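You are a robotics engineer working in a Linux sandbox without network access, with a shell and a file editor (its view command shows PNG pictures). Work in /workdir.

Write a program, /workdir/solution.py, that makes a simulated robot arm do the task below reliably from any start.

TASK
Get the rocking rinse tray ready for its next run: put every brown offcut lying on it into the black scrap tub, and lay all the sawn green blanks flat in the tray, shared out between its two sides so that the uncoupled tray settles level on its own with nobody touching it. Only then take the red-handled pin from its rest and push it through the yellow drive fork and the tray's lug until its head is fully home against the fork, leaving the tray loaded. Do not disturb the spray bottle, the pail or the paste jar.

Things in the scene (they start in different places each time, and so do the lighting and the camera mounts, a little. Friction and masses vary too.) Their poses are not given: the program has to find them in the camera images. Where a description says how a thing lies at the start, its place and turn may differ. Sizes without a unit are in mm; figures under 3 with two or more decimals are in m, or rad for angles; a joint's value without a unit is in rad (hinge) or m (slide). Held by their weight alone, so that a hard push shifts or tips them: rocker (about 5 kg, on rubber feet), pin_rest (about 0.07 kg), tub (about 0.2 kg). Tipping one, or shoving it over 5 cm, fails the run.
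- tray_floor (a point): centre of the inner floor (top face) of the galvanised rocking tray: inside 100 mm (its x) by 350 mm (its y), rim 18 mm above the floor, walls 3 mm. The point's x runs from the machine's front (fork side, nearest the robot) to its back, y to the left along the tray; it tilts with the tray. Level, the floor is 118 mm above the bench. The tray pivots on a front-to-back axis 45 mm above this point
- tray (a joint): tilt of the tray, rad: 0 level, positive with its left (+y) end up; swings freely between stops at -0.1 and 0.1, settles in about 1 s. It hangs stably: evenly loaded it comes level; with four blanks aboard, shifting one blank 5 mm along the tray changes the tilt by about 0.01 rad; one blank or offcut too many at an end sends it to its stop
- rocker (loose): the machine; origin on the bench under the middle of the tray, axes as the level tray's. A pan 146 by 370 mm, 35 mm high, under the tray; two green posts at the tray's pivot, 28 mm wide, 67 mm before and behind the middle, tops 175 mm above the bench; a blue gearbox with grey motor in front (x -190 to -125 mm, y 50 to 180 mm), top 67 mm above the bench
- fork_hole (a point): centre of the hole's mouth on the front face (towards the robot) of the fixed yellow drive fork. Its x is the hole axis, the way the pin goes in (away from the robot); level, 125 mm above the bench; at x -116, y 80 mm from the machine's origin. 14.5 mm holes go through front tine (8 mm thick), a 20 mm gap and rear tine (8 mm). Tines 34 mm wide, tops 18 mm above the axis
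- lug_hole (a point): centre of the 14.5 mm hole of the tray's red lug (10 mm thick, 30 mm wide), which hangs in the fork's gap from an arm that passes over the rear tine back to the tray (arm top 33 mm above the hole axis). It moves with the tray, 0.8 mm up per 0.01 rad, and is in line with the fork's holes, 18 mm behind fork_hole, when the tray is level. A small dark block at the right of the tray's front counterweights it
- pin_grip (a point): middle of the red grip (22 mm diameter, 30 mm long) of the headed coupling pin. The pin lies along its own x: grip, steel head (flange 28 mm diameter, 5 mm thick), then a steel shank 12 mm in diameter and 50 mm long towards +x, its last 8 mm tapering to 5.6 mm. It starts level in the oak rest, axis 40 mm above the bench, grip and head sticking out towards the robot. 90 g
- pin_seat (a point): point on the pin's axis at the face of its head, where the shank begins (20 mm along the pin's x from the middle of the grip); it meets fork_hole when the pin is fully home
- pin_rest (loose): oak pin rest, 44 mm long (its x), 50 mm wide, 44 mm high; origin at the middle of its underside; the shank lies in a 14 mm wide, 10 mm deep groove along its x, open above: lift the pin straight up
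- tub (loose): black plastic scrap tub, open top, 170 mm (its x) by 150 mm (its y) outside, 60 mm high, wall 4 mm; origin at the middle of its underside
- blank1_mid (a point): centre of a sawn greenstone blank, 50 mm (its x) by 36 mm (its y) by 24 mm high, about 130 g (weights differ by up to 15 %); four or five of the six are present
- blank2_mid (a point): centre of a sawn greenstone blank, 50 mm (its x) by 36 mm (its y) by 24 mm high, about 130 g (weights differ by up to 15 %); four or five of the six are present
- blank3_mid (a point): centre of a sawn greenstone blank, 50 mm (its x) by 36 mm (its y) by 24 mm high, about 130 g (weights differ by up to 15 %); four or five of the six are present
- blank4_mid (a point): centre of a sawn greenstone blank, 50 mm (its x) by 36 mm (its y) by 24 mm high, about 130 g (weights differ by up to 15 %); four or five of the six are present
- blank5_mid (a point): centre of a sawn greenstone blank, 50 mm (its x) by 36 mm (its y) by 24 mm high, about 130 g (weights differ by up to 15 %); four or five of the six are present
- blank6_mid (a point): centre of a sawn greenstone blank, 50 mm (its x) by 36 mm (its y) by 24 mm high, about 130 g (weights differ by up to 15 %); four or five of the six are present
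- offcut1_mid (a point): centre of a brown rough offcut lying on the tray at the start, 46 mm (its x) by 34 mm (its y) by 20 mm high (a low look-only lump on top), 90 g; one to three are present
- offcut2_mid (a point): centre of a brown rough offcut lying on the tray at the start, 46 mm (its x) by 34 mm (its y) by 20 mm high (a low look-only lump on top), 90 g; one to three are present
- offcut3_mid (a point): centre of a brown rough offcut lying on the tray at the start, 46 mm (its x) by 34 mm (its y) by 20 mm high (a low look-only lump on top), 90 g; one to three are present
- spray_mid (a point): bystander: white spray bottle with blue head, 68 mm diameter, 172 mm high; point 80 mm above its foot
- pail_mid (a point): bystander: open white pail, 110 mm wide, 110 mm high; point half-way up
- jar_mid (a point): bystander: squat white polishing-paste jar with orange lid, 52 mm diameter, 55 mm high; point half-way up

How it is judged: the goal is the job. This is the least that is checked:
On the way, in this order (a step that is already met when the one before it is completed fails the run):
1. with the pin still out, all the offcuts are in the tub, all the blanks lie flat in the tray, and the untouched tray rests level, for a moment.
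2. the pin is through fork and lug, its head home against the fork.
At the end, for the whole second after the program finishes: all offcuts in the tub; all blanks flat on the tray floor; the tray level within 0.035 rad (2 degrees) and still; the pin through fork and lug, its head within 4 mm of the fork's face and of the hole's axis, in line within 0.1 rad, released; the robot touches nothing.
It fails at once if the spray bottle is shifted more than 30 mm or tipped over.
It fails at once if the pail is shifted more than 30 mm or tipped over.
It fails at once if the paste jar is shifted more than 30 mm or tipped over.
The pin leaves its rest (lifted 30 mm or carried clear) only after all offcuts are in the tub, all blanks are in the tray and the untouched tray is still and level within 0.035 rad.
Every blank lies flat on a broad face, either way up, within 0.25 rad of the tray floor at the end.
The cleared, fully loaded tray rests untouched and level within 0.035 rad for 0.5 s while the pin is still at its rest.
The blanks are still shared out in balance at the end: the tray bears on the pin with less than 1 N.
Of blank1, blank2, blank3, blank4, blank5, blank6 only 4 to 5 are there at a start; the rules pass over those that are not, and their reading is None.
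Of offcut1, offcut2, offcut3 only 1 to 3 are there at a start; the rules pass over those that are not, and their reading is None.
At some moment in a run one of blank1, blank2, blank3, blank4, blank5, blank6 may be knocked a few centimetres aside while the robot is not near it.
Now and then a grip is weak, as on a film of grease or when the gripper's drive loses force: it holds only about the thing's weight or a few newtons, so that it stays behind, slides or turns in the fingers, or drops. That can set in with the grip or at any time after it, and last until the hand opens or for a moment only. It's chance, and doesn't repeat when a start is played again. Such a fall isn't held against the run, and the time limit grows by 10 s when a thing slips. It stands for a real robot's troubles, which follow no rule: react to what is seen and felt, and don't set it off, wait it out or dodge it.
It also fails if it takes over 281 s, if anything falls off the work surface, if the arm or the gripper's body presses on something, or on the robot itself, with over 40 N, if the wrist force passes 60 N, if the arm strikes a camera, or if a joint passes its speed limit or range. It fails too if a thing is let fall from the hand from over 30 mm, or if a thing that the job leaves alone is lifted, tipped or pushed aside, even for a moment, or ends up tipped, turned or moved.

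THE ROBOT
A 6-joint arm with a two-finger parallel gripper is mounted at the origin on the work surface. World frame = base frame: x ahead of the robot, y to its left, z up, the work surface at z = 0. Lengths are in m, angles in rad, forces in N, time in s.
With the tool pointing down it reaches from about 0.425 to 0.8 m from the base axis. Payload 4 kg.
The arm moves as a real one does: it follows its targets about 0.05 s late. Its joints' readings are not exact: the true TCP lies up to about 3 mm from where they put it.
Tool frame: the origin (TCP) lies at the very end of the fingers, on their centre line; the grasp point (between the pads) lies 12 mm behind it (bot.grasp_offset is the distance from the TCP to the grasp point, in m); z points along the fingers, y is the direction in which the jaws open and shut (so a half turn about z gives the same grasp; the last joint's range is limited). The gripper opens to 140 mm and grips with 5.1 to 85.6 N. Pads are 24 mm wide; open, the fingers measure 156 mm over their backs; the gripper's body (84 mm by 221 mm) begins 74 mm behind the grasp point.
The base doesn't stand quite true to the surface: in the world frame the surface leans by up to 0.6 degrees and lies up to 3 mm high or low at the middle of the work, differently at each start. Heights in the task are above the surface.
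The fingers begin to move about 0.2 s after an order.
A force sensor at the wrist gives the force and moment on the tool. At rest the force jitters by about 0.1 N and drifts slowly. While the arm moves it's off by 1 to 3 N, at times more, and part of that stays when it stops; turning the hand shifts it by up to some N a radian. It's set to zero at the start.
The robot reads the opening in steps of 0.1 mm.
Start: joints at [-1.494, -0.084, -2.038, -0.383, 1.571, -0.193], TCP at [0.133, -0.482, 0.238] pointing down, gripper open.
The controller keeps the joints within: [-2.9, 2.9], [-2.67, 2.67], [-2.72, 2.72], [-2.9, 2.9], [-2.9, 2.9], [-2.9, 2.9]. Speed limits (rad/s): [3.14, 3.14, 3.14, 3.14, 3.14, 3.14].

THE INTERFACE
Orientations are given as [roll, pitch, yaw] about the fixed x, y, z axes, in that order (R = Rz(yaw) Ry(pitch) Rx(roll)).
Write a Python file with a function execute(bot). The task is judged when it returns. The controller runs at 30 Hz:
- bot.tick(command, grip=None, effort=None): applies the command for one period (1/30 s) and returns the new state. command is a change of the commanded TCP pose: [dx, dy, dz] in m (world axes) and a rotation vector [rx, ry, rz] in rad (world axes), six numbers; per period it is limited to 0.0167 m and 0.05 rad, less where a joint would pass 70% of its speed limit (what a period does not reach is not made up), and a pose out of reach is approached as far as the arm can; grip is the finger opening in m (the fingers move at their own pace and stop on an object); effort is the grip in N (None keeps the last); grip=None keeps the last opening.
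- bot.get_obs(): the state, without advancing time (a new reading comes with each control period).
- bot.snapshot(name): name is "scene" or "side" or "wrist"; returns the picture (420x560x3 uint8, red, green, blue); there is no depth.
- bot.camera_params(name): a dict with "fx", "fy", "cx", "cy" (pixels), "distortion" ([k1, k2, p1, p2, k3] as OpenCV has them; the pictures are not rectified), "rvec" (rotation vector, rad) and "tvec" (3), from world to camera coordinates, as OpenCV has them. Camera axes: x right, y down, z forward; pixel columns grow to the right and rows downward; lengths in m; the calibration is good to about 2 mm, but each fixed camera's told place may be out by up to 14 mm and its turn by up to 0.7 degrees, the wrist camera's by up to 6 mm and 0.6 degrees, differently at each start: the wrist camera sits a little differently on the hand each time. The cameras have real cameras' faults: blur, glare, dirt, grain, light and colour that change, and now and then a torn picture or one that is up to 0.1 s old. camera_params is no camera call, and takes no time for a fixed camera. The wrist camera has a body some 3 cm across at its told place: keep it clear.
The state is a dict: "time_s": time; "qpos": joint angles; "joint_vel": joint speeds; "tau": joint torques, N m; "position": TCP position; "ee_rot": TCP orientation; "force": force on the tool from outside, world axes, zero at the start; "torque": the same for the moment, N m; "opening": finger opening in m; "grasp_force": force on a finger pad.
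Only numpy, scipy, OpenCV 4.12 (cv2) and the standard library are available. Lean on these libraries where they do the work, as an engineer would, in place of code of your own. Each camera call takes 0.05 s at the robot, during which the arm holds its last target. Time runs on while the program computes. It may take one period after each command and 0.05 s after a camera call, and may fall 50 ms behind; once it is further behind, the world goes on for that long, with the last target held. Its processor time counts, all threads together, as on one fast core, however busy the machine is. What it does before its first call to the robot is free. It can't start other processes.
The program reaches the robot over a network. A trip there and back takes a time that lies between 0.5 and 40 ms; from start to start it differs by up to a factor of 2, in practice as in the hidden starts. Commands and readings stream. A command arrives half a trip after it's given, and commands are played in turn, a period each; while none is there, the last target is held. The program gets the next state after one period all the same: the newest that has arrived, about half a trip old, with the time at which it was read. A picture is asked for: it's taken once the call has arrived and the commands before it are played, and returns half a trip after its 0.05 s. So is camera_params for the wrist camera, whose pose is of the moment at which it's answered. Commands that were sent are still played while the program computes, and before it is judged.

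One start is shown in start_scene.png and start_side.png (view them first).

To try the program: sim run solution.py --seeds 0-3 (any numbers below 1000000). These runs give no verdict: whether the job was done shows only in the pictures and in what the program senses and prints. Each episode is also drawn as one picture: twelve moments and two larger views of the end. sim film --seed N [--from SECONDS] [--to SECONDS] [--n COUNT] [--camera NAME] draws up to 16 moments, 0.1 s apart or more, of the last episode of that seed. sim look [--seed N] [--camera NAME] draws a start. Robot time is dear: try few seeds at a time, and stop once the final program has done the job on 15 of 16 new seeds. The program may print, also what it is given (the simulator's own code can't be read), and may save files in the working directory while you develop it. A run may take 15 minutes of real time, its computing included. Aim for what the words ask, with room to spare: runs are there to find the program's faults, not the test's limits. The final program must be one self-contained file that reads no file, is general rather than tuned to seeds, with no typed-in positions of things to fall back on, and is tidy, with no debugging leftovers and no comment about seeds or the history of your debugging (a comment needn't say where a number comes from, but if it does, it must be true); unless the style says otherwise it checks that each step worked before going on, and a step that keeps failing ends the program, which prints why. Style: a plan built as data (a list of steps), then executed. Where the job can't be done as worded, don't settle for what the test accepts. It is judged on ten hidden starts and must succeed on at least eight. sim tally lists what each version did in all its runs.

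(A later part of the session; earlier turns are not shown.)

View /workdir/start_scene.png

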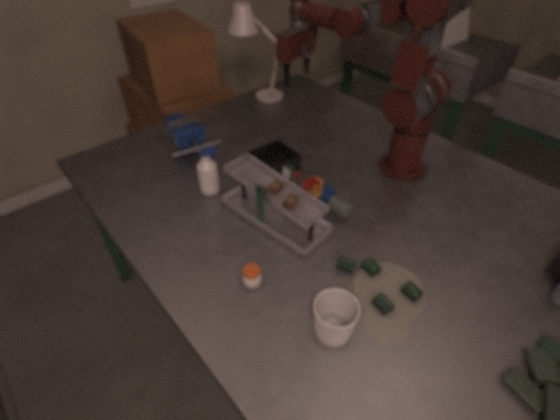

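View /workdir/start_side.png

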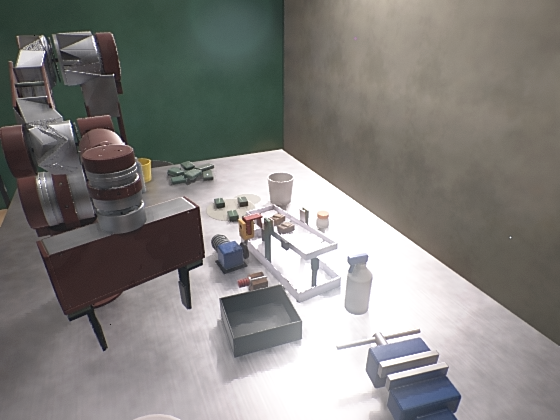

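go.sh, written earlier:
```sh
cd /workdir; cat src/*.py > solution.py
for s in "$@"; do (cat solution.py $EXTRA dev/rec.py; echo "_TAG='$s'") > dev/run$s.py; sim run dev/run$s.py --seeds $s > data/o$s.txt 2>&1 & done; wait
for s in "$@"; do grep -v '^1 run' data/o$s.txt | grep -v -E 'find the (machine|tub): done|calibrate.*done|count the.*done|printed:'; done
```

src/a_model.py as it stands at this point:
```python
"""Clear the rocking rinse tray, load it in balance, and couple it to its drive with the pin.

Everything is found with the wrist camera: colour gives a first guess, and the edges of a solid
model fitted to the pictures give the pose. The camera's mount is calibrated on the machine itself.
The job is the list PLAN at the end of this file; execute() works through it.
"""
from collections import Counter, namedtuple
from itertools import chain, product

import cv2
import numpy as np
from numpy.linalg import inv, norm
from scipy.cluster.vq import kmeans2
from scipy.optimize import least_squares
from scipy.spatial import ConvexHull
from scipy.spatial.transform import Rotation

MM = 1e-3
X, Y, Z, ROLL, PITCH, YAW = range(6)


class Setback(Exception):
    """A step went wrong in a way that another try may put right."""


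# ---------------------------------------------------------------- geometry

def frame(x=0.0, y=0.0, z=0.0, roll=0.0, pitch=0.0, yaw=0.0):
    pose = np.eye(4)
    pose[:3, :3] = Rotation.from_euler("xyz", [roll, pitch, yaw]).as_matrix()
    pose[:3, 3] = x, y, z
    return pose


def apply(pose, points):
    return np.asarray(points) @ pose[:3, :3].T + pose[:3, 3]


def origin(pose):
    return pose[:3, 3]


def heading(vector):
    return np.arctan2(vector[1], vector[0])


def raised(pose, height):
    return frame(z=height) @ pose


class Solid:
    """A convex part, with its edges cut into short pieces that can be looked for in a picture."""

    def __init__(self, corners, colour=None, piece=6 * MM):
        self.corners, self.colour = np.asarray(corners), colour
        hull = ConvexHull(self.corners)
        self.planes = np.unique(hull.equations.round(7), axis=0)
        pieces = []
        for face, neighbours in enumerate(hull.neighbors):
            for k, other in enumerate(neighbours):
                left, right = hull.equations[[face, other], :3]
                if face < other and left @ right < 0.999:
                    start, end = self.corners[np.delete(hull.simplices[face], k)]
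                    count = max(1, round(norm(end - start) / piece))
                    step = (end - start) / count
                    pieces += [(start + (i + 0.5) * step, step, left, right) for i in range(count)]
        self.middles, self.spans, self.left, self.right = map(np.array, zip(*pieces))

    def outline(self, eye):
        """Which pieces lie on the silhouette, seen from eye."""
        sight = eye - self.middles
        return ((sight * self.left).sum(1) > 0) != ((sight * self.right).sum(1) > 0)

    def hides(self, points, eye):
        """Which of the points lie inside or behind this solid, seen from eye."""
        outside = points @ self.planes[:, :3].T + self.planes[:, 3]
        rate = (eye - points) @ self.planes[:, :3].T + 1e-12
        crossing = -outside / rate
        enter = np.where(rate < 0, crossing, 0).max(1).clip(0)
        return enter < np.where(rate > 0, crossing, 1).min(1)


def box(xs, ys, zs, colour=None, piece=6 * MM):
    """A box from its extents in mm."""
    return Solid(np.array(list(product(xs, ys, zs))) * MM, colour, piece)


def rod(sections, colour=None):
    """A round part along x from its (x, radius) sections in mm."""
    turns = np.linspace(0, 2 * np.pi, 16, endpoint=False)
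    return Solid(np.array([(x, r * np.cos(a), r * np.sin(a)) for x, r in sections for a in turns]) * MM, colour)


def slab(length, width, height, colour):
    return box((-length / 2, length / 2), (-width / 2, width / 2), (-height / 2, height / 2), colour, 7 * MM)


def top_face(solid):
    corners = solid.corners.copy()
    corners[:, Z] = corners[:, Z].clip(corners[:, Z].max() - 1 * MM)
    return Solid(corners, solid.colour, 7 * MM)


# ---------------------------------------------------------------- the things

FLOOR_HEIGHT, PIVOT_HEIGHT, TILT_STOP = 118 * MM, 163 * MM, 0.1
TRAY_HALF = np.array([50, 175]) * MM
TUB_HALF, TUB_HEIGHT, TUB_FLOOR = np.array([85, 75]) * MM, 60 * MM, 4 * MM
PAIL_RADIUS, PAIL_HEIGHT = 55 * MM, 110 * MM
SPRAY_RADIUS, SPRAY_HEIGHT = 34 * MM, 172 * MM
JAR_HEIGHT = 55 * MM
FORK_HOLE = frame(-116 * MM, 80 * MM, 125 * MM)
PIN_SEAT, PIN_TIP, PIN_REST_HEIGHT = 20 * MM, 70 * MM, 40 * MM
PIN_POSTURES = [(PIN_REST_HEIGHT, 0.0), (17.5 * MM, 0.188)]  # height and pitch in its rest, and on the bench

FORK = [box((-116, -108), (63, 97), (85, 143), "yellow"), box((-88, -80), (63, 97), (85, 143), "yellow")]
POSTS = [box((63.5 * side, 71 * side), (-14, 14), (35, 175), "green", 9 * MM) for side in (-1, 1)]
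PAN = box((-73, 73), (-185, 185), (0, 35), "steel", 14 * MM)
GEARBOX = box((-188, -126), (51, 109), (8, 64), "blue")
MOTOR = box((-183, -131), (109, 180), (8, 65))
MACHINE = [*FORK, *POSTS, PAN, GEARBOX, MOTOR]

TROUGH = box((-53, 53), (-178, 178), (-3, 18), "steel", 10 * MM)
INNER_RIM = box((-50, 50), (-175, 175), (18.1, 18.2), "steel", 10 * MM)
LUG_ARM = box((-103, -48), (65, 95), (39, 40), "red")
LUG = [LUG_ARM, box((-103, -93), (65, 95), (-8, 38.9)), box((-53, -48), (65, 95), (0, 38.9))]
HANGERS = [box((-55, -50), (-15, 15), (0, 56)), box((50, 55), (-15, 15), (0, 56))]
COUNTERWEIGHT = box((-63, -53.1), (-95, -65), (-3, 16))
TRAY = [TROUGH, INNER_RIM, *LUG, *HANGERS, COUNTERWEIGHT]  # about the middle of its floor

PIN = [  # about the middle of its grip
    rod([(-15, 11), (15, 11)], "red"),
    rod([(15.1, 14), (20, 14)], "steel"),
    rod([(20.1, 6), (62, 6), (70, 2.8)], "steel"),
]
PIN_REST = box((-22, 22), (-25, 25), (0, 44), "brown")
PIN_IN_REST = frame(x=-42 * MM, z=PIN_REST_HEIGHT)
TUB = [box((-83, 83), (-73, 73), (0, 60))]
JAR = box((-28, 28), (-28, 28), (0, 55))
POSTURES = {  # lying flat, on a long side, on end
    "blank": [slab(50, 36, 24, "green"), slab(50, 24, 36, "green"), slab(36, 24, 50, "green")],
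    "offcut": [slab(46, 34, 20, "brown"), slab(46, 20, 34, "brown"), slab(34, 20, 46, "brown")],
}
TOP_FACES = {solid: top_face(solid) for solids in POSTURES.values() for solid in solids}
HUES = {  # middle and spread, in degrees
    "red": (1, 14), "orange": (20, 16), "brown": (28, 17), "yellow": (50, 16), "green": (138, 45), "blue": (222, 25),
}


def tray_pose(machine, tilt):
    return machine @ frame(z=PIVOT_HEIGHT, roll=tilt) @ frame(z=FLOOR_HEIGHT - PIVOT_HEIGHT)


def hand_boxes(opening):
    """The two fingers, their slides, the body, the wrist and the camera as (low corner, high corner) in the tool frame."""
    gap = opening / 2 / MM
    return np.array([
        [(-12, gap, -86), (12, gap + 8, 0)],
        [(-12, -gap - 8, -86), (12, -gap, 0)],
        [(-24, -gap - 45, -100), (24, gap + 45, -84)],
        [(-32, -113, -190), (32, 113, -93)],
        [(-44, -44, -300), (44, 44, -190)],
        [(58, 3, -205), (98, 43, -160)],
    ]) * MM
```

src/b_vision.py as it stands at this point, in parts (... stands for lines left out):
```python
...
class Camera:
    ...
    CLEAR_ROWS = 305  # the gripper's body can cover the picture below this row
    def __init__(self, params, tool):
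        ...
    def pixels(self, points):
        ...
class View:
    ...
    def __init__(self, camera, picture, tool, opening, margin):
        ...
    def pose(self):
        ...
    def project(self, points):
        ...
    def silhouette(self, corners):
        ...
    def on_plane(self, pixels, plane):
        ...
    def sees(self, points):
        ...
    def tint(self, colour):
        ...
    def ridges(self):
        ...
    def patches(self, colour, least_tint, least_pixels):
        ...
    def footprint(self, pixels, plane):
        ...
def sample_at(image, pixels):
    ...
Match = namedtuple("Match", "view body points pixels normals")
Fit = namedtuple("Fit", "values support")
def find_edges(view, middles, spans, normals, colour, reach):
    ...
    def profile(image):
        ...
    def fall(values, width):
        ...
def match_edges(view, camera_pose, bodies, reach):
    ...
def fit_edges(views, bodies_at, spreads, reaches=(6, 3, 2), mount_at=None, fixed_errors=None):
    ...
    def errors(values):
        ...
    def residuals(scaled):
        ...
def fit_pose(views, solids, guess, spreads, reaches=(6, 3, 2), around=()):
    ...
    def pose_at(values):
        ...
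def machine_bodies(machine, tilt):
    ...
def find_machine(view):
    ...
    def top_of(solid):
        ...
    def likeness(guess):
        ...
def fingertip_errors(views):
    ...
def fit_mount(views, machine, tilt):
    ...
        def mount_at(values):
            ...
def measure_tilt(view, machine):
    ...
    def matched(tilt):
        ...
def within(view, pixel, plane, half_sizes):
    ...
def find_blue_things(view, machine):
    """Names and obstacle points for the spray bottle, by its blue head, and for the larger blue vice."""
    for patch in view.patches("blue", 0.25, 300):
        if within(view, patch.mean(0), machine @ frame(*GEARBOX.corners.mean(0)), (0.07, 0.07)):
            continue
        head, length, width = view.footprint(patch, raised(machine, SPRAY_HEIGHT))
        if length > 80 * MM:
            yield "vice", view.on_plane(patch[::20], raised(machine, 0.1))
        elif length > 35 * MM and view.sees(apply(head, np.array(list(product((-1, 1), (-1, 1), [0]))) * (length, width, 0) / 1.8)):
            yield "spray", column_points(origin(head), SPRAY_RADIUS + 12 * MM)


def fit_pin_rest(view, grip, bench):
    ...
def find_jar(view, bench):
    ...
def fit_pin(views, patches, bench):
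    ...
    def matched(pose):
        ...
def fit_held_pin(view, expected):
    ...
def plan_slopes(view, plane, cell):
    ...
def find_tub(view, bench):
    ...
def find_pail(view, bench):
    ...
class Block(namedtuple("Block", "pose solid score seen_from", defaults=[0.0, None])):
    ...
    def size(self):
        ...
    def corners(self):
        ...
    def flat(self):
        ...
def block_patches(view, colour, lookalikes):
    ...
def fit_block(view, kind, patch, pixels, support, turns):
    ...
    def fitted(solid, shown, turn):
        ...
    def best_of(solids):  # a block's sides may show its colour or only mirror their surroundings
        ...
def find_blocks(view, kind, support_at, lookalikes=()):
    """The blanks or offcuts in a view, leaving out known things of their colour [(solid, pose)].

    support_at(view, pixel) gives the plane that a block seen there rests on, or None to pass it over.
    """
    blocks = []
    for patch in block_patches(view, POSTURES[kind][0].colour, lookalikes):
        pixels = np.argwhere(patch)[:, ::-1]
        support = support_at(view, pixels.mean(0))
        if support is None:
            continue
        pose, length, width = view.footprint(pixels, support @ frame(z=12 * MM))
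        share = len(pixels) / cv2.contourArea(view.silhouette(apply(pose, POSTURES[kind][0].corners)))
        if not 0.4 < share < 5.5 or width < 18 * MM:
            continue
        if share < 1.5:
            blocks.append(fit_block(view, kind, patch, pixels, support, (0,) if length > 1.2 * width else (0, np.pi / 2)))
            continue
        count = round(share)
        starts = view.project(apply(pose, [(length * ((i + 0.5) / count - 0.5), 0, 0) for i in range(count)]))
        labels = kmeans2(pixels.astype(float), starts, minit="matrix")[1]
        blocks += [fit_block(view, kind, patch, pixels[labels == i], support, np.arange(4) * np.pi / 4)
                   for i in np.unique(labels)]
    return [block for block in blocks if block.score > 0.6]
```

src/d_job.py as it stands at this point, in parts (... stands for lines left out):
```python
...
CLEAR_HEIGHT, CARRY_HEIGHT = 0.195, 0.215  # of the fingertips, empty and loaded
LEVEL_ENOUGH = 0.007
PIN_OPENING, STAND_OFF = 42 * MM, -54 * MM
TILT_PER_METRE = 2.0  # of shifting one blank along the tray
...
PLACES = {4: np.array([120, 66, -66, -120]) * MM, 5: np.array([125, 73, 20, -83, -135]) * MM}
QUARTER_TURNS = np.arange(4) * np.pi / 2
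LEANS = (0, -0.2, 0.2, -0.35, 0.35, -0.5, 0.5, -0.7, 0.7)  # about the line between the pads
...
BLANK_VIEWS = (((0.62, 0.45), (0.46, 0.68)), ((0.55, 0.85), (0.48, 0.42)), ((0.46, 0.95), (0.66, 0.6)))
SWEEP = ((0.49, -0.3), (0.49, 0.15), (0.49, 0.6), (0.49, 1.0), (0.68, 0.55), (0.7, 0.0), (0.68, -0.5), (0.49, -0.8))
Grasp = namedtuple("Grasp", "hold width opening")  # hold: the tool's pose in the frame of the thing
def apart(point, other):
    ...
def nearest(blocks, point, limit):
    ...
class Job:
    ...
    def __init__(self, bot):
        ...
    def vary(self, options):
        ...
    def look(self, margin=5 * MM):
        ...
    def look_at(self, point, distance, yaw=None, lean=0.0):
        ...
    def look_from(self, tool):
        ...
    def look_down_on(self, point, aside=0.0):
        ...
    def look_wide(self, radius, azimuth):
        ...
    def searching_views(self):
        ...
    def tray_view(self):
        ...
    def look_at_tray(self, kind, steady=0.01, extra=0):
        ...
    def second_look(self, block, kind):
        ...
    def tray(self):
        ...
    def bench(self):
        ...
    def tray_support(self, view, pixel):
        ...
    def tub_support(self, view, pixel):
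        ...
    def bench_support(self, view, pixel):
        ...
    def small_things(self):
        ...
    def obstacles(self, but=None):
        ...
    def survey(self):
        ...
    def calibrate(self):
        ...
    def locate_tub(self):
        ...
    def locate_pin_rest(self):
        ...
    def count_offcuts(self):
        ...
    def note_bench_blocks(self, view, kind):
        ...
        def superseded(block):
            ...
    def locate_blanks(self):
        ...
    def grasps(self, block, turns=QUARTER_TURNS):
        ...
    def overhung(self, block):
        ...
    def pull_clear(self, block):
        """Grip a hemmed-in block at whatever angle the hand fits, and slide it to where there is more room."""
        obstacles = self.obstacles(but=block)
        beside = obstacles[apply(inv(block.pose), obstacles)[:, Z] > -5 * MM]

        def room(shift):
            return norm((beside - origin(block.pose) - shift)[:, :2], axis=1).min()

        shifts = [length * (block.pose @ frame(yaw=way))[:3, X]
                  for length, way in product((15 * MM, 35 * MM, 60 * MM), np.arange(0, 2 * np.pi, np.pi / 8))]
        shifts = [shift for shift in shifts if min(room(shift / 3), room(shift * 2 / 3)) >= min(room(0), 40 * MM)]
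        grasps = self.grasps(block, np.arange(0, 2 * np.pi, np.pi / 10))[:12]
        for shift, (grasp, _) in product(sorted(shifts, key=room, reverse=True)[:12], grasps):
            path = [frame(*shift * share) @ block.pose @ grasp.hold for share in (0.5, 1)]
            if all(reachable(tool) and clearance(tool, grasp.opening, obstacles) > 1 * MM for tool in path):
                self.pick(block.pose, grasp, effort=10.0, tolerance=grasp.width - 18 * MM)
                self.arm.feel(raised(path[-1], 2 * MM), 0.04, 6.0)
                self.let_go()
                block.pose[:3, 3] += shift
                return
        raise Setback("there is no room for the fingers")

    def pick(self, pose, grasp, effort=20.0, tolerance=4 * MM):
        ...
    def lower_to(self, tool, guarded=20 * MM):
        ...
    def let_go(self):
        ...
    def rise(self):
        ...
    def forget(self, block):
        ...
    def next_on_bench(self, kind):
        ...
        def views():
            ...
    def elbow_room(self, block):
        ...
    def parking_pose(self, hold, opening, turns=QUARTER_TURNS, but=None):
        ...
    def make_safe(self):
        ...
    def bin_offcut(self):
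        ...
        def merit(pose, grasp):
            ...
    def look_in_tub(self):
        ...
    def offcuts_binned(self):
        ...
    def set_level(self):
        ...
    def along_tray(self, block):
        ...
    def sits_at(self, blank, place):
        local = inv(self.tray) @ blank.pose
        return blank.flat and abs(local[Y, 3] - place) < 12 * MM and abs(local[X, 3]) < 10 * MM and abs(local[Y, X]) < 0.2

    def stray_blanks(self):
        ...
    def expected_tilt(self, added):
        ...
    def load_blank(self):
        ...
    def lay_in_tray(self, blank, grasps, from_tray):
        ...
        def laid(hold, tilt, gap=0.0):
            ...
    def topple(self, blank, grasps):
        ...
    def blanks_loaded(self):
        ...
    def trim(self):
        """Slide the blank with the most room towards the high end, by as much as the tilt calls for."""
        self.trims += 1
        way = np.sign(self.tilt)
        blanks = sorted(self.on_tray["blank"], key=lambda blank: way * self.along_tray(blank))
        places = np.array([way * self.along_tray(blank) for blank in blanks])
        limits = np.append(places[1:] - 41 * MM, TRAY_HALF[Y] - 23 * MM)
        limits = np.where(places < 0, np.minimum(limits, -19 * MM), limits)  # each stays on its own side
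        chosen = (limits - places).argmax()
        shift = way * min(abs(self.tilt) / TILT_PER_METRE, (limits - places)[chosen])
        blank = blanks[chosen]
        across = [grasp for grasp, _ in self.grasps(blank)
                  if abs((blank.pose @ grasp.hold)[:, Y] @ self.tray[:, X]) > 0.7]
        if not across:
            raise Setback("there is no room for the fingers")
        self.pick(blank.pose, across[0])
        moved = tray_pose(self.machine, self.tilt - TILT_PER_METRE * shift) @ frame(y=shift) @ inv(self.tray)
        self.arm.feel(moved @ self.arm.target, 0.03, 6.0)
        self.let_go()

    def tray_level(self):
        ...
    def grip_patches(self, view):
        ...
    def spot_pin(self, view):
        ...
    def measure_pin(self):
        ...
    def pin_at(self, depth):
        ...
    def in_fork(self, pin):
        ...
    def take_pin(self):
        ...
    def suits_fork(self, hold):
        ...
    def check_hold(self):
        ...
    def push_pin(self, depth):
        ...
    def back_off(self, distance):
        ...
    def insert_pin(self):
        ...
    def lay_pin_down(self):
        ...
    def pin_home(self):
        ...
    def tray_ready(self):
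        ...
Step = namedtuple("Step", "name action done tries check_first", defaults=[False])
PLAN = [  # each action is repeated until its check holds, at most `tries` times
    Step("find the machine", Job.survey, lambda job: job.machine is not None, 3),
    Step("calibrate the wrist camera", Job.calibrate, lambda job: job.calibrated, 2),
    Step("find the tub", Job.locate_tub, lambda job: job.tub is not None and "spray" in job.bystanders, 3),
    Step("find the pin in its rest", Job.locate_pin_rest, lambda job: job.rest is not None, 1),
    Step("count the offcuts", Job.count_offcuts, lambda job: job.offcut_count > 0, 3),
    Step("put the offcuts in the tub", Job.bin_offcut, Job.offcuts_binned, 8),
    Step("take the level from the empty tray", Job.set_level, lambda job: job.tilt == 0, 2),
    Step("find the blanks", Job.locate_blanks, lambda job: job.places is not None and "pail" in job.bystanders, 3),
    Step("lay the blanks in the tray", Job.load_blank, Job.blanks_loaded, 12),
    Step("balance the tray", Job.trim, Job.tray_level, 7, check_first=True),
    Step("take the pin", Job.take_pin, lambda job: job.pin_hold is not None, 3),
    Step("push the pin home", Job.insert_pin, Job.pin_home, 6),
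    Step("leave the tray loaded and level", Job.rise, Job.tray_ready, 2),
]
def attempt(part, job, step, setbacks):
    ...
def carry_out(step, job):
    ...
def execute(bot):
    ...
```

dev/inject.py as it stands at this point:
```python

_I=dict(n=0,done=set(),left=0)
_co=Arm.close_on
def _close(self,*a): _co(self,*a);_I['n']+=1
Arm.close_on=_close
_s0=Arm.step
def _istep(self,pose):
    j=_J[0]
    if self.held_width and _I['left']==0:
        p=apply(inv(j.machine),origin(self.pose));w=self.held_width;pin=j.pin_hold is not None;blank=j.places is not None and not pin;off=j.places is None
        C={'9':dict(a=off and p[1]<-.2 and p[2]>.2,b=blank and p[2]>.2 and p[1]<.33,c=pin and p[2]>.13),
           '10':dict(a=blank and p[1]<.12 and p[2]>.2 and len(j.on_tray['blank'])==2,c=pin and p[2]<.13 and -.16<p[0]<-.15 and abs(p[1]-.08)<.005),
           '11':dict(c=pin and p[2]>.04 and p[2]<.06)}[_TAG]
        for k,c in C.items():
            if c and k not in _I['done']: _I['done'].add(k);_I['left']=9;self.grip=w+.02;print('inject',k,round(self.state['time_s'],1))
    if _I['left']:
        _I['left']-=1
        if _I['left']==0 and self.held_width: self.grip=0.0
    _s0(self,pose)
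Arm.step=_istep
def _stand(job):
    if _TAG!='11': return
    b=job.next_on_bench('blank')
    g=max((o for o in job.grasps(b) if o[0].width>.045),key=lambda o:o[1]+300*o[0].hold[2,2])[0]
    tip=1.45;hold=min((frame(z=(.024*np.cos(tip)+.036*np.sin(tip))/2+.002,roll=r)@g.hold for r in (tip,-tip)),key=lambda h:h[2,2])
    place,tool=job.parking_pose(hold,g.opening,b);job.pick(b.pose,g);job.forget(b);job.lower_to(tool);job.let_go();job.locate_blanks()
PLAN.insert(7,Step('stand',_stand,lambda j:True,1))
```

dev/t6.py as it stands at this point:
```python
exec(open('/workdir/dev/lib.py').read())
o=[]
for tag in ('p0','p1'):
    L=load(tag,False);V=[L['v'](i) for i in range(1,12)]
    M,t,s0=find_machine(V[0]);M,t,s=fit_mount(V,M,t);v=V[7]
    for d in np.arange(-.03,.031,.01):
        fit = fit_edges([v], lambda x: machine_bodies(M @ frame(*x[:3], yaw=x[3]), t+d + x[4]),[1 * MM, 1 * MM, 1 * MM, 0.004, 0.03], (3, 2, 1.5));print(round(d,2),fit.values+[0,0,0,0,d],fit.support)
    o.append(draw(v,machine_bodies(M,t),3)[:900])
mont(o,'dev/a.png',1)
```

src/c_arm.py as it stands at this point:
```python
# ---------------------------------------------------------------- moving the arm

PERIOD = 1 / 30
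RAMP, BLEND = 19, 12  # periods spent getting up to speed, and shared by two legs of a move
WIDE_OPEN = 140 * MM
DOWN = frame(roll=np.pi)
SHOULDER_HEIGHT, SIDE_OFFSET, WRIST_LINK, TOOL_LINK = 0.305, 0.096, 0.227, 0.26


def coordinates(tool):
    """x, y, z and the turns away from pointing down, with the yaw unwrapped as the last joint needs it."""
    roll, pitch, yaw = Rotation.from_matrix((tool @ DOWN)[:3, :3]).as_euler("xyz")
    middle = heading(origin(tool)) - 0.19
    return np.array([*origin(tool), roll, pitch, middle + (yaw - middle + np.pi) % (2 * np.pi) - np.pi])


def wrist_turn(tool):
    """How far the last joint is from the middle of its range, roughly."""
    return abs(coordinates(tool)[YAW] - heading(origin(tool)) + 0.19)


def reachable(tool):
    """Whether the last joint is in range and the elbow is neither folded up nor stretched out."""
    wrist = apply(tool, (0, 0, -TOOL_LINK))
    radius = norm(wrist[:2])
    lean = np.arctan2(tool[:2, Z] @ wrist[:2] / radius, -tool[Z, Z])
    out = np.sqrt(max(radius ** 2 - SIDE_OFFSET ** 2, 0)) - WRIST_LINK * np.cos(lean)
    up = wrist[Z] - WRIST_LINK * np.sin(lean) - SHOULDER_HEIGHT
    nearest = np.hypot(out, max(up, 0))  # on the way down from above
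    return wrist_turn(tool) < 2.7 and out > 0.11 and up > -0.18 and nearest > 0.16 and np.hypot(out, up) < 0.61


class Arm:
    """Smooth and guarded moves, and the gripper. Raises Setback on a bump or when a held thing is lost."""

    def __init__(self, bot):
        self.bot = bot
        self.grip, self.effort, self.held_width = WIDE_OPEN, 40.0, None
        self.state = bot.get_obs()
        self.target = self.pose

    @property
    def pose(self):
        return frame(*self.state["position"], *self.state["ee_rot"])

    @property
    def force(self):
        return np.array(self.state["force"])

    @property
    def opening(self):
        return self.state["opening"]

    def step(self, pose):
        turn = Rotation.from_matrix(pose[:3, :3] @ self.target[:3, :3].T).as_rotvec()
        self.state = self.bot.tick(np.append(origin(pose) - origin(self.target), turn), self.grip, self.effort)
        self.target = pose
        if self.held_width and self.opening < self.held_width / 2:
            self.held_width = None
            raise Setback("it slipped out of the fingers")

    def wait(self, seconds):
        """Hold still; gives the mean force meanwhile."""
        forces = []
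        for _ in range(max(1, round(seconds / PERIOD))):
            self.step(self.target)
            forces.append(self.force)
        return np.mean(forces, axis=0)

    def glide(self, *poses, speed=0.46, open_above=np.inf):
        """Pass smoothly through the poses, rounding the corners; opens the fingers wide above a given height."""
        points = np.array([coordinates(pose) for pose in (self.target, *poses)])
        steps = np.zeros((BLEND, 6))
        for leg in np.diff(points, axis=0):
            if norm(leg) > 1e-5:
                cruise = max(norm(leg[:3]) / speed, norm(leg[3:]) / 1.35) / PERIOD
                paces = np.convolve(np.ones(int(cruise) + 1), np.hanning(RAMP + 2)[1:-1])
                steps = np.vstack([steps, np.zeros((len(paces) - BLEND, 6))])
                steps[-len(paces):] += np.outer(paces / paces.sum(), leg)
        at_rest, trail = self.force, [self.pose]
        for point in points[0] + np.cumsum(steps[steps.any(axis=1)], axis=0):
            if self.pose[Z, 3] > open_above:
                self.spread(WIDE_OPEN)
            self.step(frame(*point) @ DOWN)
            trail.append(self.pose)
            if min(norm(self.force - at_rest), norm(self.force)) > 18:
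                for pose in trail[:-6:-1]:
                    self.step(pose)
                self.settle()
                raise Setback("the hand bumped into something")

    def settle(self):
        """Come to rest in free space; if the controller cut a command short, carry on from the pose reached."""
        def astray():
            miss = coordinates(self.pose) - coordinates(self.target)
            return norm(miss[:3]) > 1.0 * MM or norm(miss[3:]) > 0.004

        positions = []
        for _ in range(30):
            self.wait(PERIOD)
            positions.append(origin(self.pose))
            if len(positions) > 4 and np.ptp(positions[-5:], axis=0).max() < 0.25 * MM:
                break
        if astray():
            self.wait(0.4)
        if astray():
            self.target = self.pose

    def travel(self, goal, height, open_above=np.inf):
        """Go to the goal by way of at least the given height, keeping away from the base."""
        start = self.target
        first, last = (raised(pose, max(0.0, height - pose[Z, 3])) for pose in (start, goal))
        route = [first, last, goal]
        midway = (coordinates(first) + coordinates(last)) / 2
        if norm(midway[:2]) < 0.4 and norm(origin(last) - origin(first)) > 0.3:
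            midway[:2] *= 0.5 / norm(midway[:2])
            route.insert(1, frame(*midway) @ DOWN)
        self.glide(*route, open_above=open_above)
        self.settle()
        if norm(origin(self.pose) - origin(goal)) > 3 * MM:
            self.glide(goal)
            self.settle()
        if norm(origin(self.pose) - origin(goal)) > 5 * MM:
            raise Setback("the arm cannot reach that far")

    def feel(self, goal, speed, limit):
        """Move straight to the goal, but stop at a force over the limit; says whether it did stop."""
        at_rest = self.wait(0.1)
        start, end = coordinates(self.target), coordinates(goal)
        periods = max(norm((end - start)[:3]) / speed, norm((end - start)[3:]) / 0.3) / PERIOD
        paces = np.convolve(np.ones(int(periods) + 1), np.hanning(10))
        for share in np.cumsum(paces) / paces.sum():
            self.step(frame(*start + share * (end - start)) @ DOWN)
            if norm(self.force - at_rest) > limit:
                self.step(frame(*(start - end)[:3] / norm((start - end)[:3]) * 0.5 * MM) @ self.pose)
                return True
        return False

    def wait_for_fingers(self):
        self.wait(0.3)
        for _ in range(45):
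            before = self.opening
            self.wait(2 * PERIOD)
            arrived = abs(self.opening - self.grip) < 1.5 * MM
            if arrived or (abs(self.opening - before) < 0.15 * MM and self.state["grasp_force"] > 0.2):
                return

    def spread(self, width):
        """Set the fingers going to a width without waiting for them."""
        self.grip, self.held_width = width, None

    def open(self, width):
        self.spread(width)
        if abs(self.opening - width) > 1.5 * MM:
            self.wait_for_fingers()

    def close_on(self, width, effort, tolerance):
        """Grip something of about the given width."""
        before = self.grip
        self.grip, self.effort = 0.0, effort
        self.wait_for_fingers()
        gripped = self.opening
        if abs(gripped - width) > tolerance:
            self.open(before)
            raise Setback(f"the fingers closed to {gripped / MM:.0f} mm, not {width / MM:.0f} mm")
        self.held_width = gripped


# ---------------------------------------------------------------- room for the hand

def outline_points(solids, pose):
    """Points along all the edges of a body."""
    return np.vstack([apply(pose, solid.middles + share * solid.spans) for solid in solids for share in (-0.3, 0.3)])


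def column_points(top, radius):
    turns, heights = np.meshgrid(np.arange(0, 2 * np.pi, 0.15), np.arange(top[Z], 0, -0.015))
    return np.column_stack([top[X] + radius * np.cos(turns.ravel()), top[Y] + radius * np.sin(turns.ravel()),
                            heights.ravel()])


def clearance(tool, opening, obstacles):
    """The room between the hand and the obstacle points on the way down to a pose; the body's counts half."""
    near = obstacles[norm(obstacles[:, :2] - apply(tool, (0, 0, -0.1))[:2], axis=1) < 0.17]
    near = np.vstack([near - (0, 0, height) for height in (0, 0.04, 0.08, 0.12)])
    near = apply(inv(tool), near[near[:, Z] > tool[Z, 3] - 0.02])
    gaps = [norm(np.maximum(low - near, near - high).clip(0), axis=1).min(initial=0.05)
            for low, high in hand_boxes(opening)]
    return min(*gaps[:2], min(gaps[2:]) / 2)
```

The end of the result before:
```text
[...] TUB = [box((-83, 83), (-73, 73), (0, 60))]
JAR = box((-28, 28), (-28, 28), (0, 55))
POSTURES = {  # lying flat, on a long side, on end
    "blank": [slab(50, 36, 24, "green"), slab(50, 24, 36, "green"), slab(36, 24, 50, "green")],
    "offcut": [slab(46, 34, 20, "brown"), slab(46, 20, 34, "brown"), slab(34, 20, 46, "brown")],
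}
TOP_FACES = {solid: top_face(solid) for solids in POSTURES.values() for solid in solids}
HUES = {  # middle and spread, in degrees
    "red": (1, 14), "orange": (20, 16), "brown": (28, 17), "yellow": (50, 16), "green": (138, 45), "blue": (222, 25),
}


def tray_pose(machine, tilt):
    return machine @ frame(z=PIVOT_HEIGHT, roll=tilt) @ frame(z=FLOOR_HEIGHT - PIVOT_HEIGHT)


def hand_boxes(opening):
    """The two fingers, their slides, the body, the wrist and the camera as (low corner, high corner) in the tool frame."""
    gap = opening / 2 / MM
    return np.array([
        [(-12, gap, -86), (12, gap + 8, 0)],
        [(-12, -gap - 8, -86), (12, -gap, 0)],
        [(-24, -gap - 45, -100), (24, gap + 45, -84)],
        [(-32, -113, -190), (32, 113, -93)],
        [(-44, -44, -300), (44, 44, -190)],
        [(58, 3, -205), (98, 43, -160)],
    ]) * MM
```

```bash
cd /workdir; python3 - <<'E'
exec(open('dev/ed.py').read())
with F('a_model.py') as f:
    f.r("The two fingers, their slides, the body, the wrist and the camera as (low corner, high corner) in the tool frame.","The two fingers, their slides, body, wrist and camera as (low corner, high corner) in the tool frame.")
with F('b_vision.py') as f:
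    f.r('''        if length > 80 * MM:
            yield "vice"''','''        surround = apply(head, np.array(list(product((-length, length), (-width, width), [0]))) * 0.55)
        if length > 80 * MM:
            yield "vice"''')
    f.r("view.sees(apply(head, np.array(list(product((-1, 1), (-1, 1), [0]))) * (length, width, 0) / 1.8))","view.sees(surround)")
    f.r('''            blocks.append(fit_block(view, kind, patch, pixels, support, (0,) if length > 1.2 * width else (0, np.pi / 2)))''','''            turns = (0,) if length > 1.2 * width else (0, np.pi / 2)
            blocks.append(fit_block(view, kind, patch, pixels, support, turns))''')
with F('d_job.py') as f:
    f.r('''        return blank.flat and abs(local[Y, 3] - place) < 12 * MM and abs(local[X, 3]) < 10 * MM and abs(local[Y, X]) < 0.2''','''        return blank.flat and apart(origin(local), (0, place, 0)) < 12 * MM and abs(local[Y, X]) < 0.2''')
s=open('dev/inject.py').read()
s=s.replace("}[_TAG]","}.get(_TAG,{})").replace("PLAN.insert(7,Step('stand',_stand,lambda j:True,1))",'''_ch=Job.check_hold
def _bad(self):
    _ch(self)
    if _TAG=='2' and 'm' not in _I['done']: _I['done'].add('m');self.pin_hold=frame(z=.008)@self.pin_hold;print('inject miss')
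Job.check_hold=_bad''')
open('dev/inject.py','w').write(s)
E
time EXTRA=dev/inject.py bash dev/go.sh 9 2 3; for s in 9; do echo; grep -E 'find_blocks|fit_pin|held' data/r$s.txt|head -60; done
```

```text
seed 9: ran (163.04 s, 11.49 s of it while the program computed)
  peaks (forces smoothed over 0.04 s; joint_speed as a share of its limit): {'wrist_N': 9.04, 'joint_speed': 0.63}
     13.6 s  find the pin in its rest: done
    inject a 20.7
     21.4 s  put the offcuts in the tub: it slipped out of the fingers
     35.9 s  put the offcuts in the tub: it slipped out of the fingers
     59.5 s  put the offcuts in the tub: done
     59.5 s  take the level from the empty tray: done
     62.7 s  find the blanks: done
    inject b 70.1
     70.8 s  lay the blanks in the tray: it slipped out of the fingers
    131.0 s  lay the blanks in the tray: there is no room for the fingers
    135.6 s  lay the blanks in the tray: there is no room for the fingers
    140.3 s  lay the blanks in the tray: there is no room for the fingers
    145.1 s  lay the blanks in the tray: there is no room for the fingers
    149.8 s  lay the blanks in the tray: there is no room for the fingers
    154.3 s  lay the blanks in the tray: there is no room for the fingers
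    158.8 s  lay the blanks in the tray: there is no room for the fingers
    Stopped: could not lay the blanks in the tray: there is no room for the fingers.
seed 9 drawn, picture: /workdir/pics/film_25_9.png
seed 2: ran (175.94 s, 4.64 s of it while the program computed)
  peaks (forces smoothed over 0.04 s; joint_speed as a share of its limit): {'wrist_N': 10.12, 'joint_speed': 0.61}
     13.9 s  find the pin in its rest: done
     29.3 s  put the offcuts in the tub: done
     29.3 s  take the level from the empty tray: done
     32.9 s  find the blanks: done
     67.7 s  lay the blanks in the tray: it slipped out of the fingers
    117.0 s  lay the blanks in the tray: done
    126.5 s  balance the tray: done
    134.7 s  take the pin: done
    inject miss
    146.9 s  push the pin home: the pin missed the hole
    172.8 s  push the pin home: done
    174.3 s  leave the tray loaded and level: done
    Ready: 1 offcut(s) in the tub, 5 blanks in the tray, tilt -0.005 rad, pin 0.8 mm from home.
seed 2 drawn, picture: /workdir/pics/film_26_2.png
seed 3: ran (130.76 s, 3.65 s of it while the program computed)
  peaks (forces smoothed over 0.04 s; joint_speed as a share of its limit): {'wrist_N': 10.0, 'joint_speed': 0.61}
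     12.8 s  find the pin in its rest: done
     27.8 s  put the offcuts in the tub: done
     27.8 s  take the level from the empty tray: done
     31.2 s  find the blanks: done
     77.1 s  lay the blanks in the tray: the blank is no longer where it was seen
     97.6 s  lay the blanks in the tray: done
    108.4 s  balance the tray: done
    116.8 s  take the pin: done
    127.6 s  push the pin home: done
    129.2 s  leave the tray loaded and level: done
    Ready: 1 offcut(s) in the tub, 4 blanks in the tray, tilt -0.003 rad, pin 0.4 mm from home.
seed 3 drawn, picture: /workdir/pics/film_24_3.png

  13.6 v5 fit_pin_rest (array([ 0.5192, -0.2247,  0.0026,  0.    ,  0.    ,  0.4621]), np.float64(0.38461538461538464))
  13.6 v5 fit_pin_rest (array([ 0.524 , -0.238 ,  0.0026,  0.    ,  0.    ,  0.3813]), np.float64(0.8076923076923077))
  13.6 v5 fit_pin_rest (array([ 0.5257, -0.2353,  0.0026,  0.    ,  0.    ,  0.3773]), np.float64(0.6538461538461539))
  13.6 v5 find_blocks 713,65 y29 h20 s0.83
  13.6 v5 find_blocks 710,64 y28 h20 s0.87
  15.6 v7 find_blocks 710,65 y29 h20 s0.88
  25.4 v9 find_blocks 
  28.0 v10 find_blocks 
  29.7 v11 find_blocks 524,-289 y-309 h46 s0.75
  31.3 v12 find_blocks 528,-278 y-299 h20 s0.68
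  40.0 v14 find_blocks 
  42.6 v15 find_blocks 
  44.4 v16 find_blocks 525,-279 y-300 h20 s0.69
  45.9 v17 find_blocks 527,-279 y-299 h20 s0.70
  57.1 v18 find_blocks 516,-451 y-470 h20 s0.80
  59.5 v20 find_blocks 
  62.7 v22 find_blocks 635,300 y269 h24 s0.85 | 479,362 y343 h24 s0.69
  62.7 v22 find_blocks 636,299 y268 h24 s0.89 | 367,272 y262 h24 s0.83 | 480,359 y340 h24 s0.81 | 515,452 y430 h50 s0.83 | 365,341 y331 h24 s0.72
  64.6 v23 find_blocks 635,299 y268 h24 s0.90 | 366,271 y262 h24 s0.75 | 480,360 y341 h24 s0.87 | 365,340 y330 h24 s0.86 | 516,453 y431 h24 s0.76
  73.9 v25 find_blocks 
  76.1 v26 find_blocks 635,299 y268 h24 s0.86 | 515,454 y432 h24 s0.82 | 582,217 y191 h24 s0.74
  88.2 v28 find_blocks 701,156 y123 h24 s0.73
  90.0 v29 find_blocks 636,300 y282 h24 s0.91 | 583,218 y205 h24 s0.88
 102.5 v31 find_blocks 705,106 y72 h24 s0.91 | 701,156 y123 h24 s0.73
 104.6 v32 find_blocks 367,271 y275 h24 s0.84 | 365,339 y342 h24 s0.67
 115.6 v34 find_blocks 705,106 y72 h24 s0.90 | 709,53 y19 h24 s0.86 | 701,156 y123 h24 s0.72
 117.8 v35 find_blocks 576,225 y213 h24 s0.82 | 365,339 y343 h24 s0.85
 129.3 v37 find_blocks 705,106 y72 h24 s0.90 | 709,53 y19 h24 s0.86 | 701,156 y123 h24 s0.70 | 718,-49 y-83 h24 s0.91
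 131.0 v38 find_blocks 583,217 y204 h24 s0.85
 133.9 v40 find_blocks 705,106 y72 h24 s0.88 | 710,53 y19 h24 s0.85 | 718,-49 y-83 h24 s0.90 | 702,156 y123 h24 s0.74
 135.6 v41 find_blocks 584,217 y204 h24 s0.85
 138.6 v43 find_blocks 705,106 y72 h24 s0.89 | 710,53 y19 h24 s0.85 | 702,156 y123 h24 s0.73 | 718,-49 y-84 h24 s0.90
 140.3 v44 find_blocks 584,217 y204 h24 s0.86
 143.4 v46 find_blocks 705,106 y72 h24 s0.89 | 710,53 y19 h24 s0.86 | 702,156 y123 h24 s0.73 | 718,-49 y-83 h24 s0.90
 145.1 v47 find_blocks 584,217 y204 h24 s0.86
 148.1 v49 find_blocks 705,106 y72 h24 s0.89 | 710,53 y19 h24 s0.86 | 718,-49 y-84 h24 s0.90 | 702,156 y123 h24 s0.73
 149.8 v50 find_blocks 584,217 y204 h24 s0.86
 152.6 v52 find_blocks 705,106 y72 h24 s0.89 | 710,53 y19 h24 s0.86 | 702,156 y123 h24 s0.72 | 718,-49 y-84 h24 s0.90
 154.3 v53 find_blocks 584,217 y204 h24 s0.88
 157.1 v55 find_blocks 705,106 y72 h24 s0.89 | 710,53 y19 h24 s0.85 | 702,156 y123 h24 s0.73 | 718,-49 y-83 h24 s0.89
 158.8 v56 find_blocks 584,217 y204 h24 s0.87
 161.5 v58 find_blocks 705,106 y72 h24 s0.89 | 710,53 y19 h24 s0.85 | 702,156 y123 h24 s0.73 | 718,-49 y-83 h24 s0.90

real	4m35.388s
user	0m0.176s
sys	0m0.044s
```

```bash
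cd /workdir; grep find_blocks data/r3.txt | sed -n 5,18p; python3 - <<'E'
exec(open('/workdir/dev/lib.py').read())
L=load(9);o=[draw(L['v'](38),machine_bodies(L['machine'],-.1),2,False)[:660],draw(L['v'](37),[],2)[:660],draw(L['v'](12),[],2)[:660]]
L=load(3);i=[i for i,v in enumerate(L['views']) if v['t']<77.2][-3:];o+=[draw(L['v'](k),[],2)[:660] for k in i]
mont(o,'dev/a.png',2,.75)
E
```

View /workdir/dev/a.png

```text
  27.8 v10 find_blocks 
  31.2 v12 find_blocks 478,325 y372 h24 s0.85 | 568,282 y327 h24 s0.90 | 637,316 y359 h24 s0.86 | 570,395 y440 h24 s0.84
  31.2 v12 find_blocks 474,326 y373 h24 s0.90 | 568,280 y325 h24 s0.83 | 636,315 y359 h24 s0.83 | 570,395 y439 h24 s0.82
  33.0 v13 find_blocks 474,326 y373 h24 s0.89 | 568,281 y326 h24 s0.87 | 562,394 y439 h50 s0.70
  45.0 v15 find_blocks 661,71 y118 h24 s0.77
  47.3 v16 find_blocks 638,317 y374 h24 s0.88 | 545,350 y409 h24 s0.89 | 569,394 y452 h24 s0.83
  59.5 v18 find_blocks 661,71 y118 h24 s0.82 | 662,19 y66 h24 s0.79
  61.6 v19 find_blocks 636,317 y374 h24 s0.88 | 545,350 y409 h24 s0.93
  72.5 v21 find_blocks 663,-113 y-66 h24 s0.94 | 661,71 y118 h24 s0.83 | 662,19 y66 h24 s0.81
  74.4 v22 find_blocks 636,316 y373 h24 s0.88
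  75.8 v23 find_blocks 
  77.1 v24 find_blocks 636,317 y374 h24 s0.90
  79.5 v26 find_blocks 663,-113 y-66 h24 s0.95 | 661,71 y118 h24 s0.81 | 662,19 y66 h24 s0.81
  81.5 v27 find_blocks 636,316 y373 h24 s0.88
```

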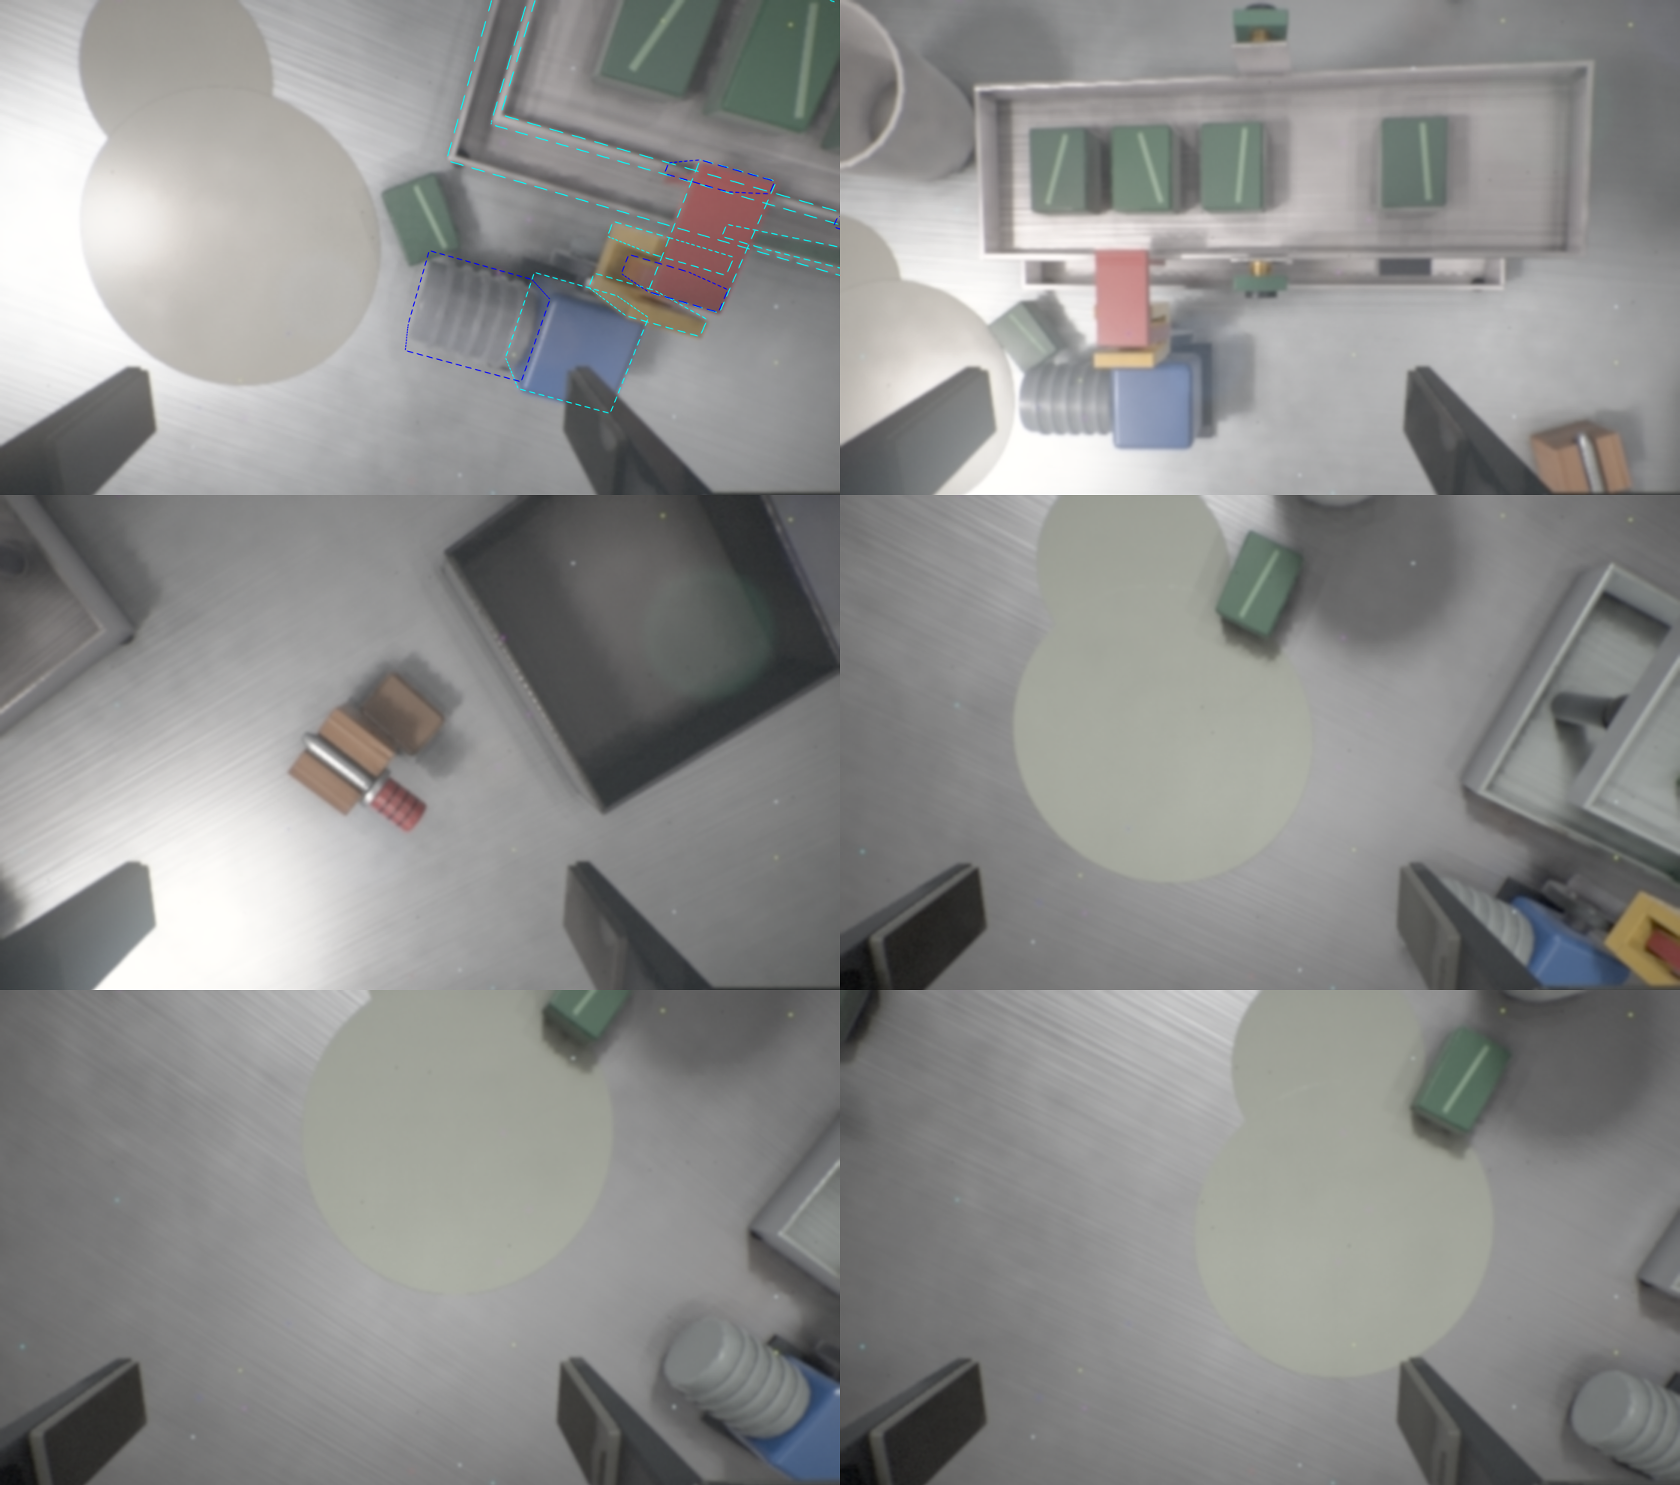

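```bash
cd /workdir; python3 - <<'E'
exec(open('dev/ed.py').read())
with F('c_arm.py') as f:
    f.r("    def wait_for_fingers",'''    def stroke(self, shift, pressure=6.0):
        """Come down on what is just below, and bear on it while moving sideways by the shift."""
        at_rest, start, sunk, share = self.wait(0.2), self.target, 0.0, 0.0
        while share < 1:
            force = self.force - at_rest
            if norm(force) > 25 or abs(sunk) > 14 * MM:
                raise Setback("it cannot be dragged")
            sunk += 0.15 * MM * np.clip(1 - force[Z] / pressure, -2, 1)
            if share or force[Z] > pressure / 2:
                share += 0.03 * PERIOD / norm(shift)
            self.step(frame(*shift * share) @ raised(start, -sunk))

    def wait_for_fingers''')
with F('d_job.py') as f:
    f.r("Grip a hemmed-in block at whatever angle the hand fits, and slide it to where there is more room.","Slide a hemmed-in block to more room: gripped at any angle that fits, or else under the fingertips.")
    f.between("        grasps = self.grasps(block, np.arange(0, 2",'        raise Setback("there is no room for the fingers")','''        shifts = sorted(shifts, key=room, reverse=True)[:12]

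        def passable(tool, opening, shift):
            path = (frame(*shift * share) @ tool for share in (0, 0.5, 1))
            return all(reachable(pose) and clearance(pose, opening, obstacles) > 1 * MM for pose in path)

        grasps = self.grasps(block, np.arange(0, 2 * np.pi, np.pi / 10))[:12]
        for shift, (grasp, _) in product(shifts, grasps):
            if passable(block.pose @ grasp.hold, grasp.opening, shift):
                self.pick(block.pose, grasp, effort=10.0, tolerance=grasp.width - 18 * MM)
                self.arm.feel(raised(frame(*shift) @ self.arm.target, 2 * MM), 0.04, 6.0)
                self.let_go()
                block.pose[:3, 3] += shift
                return
        touches = [block.pose @ frame(z=block.size[Z] / 2, pitch=lean, yaw=turn) @ frame(x=-12 * MM * np.sign(lean))
                   @ DOWN for lean, turn in product(LEANS, np.arange(0, 2 * np.pi, np.pi / 6))]
        touches = [tool for tool in touches if reachable(tool) and clearance(tool, 0.0, obstacles) > 2 * MM]
        for shift, tool in product(shifts, touches[:12]):
            if passable(tool, 0.0, shift):
                self.arm.open(1 * MM)
                self.arm.travel(raised(tool, 25 * MM), CLEAR_HEIGHT)
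                self.arm.feel(raised(tool, 5 * MM), 0.02, 5.0)
                self.arm.stroke(shift)
                block.pose[:3, 3] += shift
                return
''')
E
cat > dev/drag.py <<'E'

def _drag(job):
    job.grasps=lambda *a:[]
    b=job.on_tray['offcut'][0];p=origin(b.pose).copy();job.pull_clear(b);q=origin(b.pose).copy();job.look_at_tray('offcut');print(p,q,[origin(b.pose) for b in job.on_tray['offcut']])
    job.locate_blanks();b=job.next_on_bench('blank');p=origin(b.pose).copy();job.pull_clear(b);q=origin(b.pose).copy()
    print(p,q,[(origin(b.pose),b.flat) for b in job.note_bench_blocks(job.look_down_on(q),'blank')])
PLAN=PLAN[:5]+[Step('drag',_drag,lambda j:False,1)]
E
python3 - <<'E'
exec(open('/workdir/dev/lib.py').read())
L=load(9);j=fakejob(L);j.pin_untouched=False;j.tilt=-.1;b=j.note_bench_blocks(L['v'](38),'blank')[0]
class A:
    def __getattr__(s,n): return lambda *a:print(n,[p6(x) if np.shape(x)==(4,4) else x for x in a])
j.arm=A();t=time.time();j.pull_clear(b);print(time.time()-t)
E
EXTRA=dev/drag.py bash dev/go.sh 9
```

```text
open [0.001]
travel [array([ 0.5835,  0.2173,  0.0481, -3.1308,  0.003 ,  2.2893]), 0.195]
feel [array([ 0.5835,  0.2173,  0.0281, -3.1308,  0.003 ,  2.2893]), 0.02, 5.0]
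stroke [array([ 0.004 ,  0.0599, -0.0006])]
1.082348108291626
seed 9: ran (42.58 s, 1.62 s of it while the program computed)
  peaks (forces smoothed over 0.04 s; joint_speed as a share of its limit): {'wrist_N': 6.85, 'joint_speed': 0.53}
     13.6 s  find the pin in its rest: done
    [0.7101 0.0646 0.1267] [0.7086 0.0795 0.126 ] [array([0.7076, 0.0815, 0.1243])]
    [0.5156 0.4538 0.0117] [0.5207 0.5136 0.0114] [(array([0.6344, 0.3072, 0.0114]), np.True_), (array([0.5207, 0.514 , 0.0114]), np.True_)]
    Stopped: could not drag: its check never held.
seed 9 drawn, picture: /workdir/pics/film_27_9.png
```

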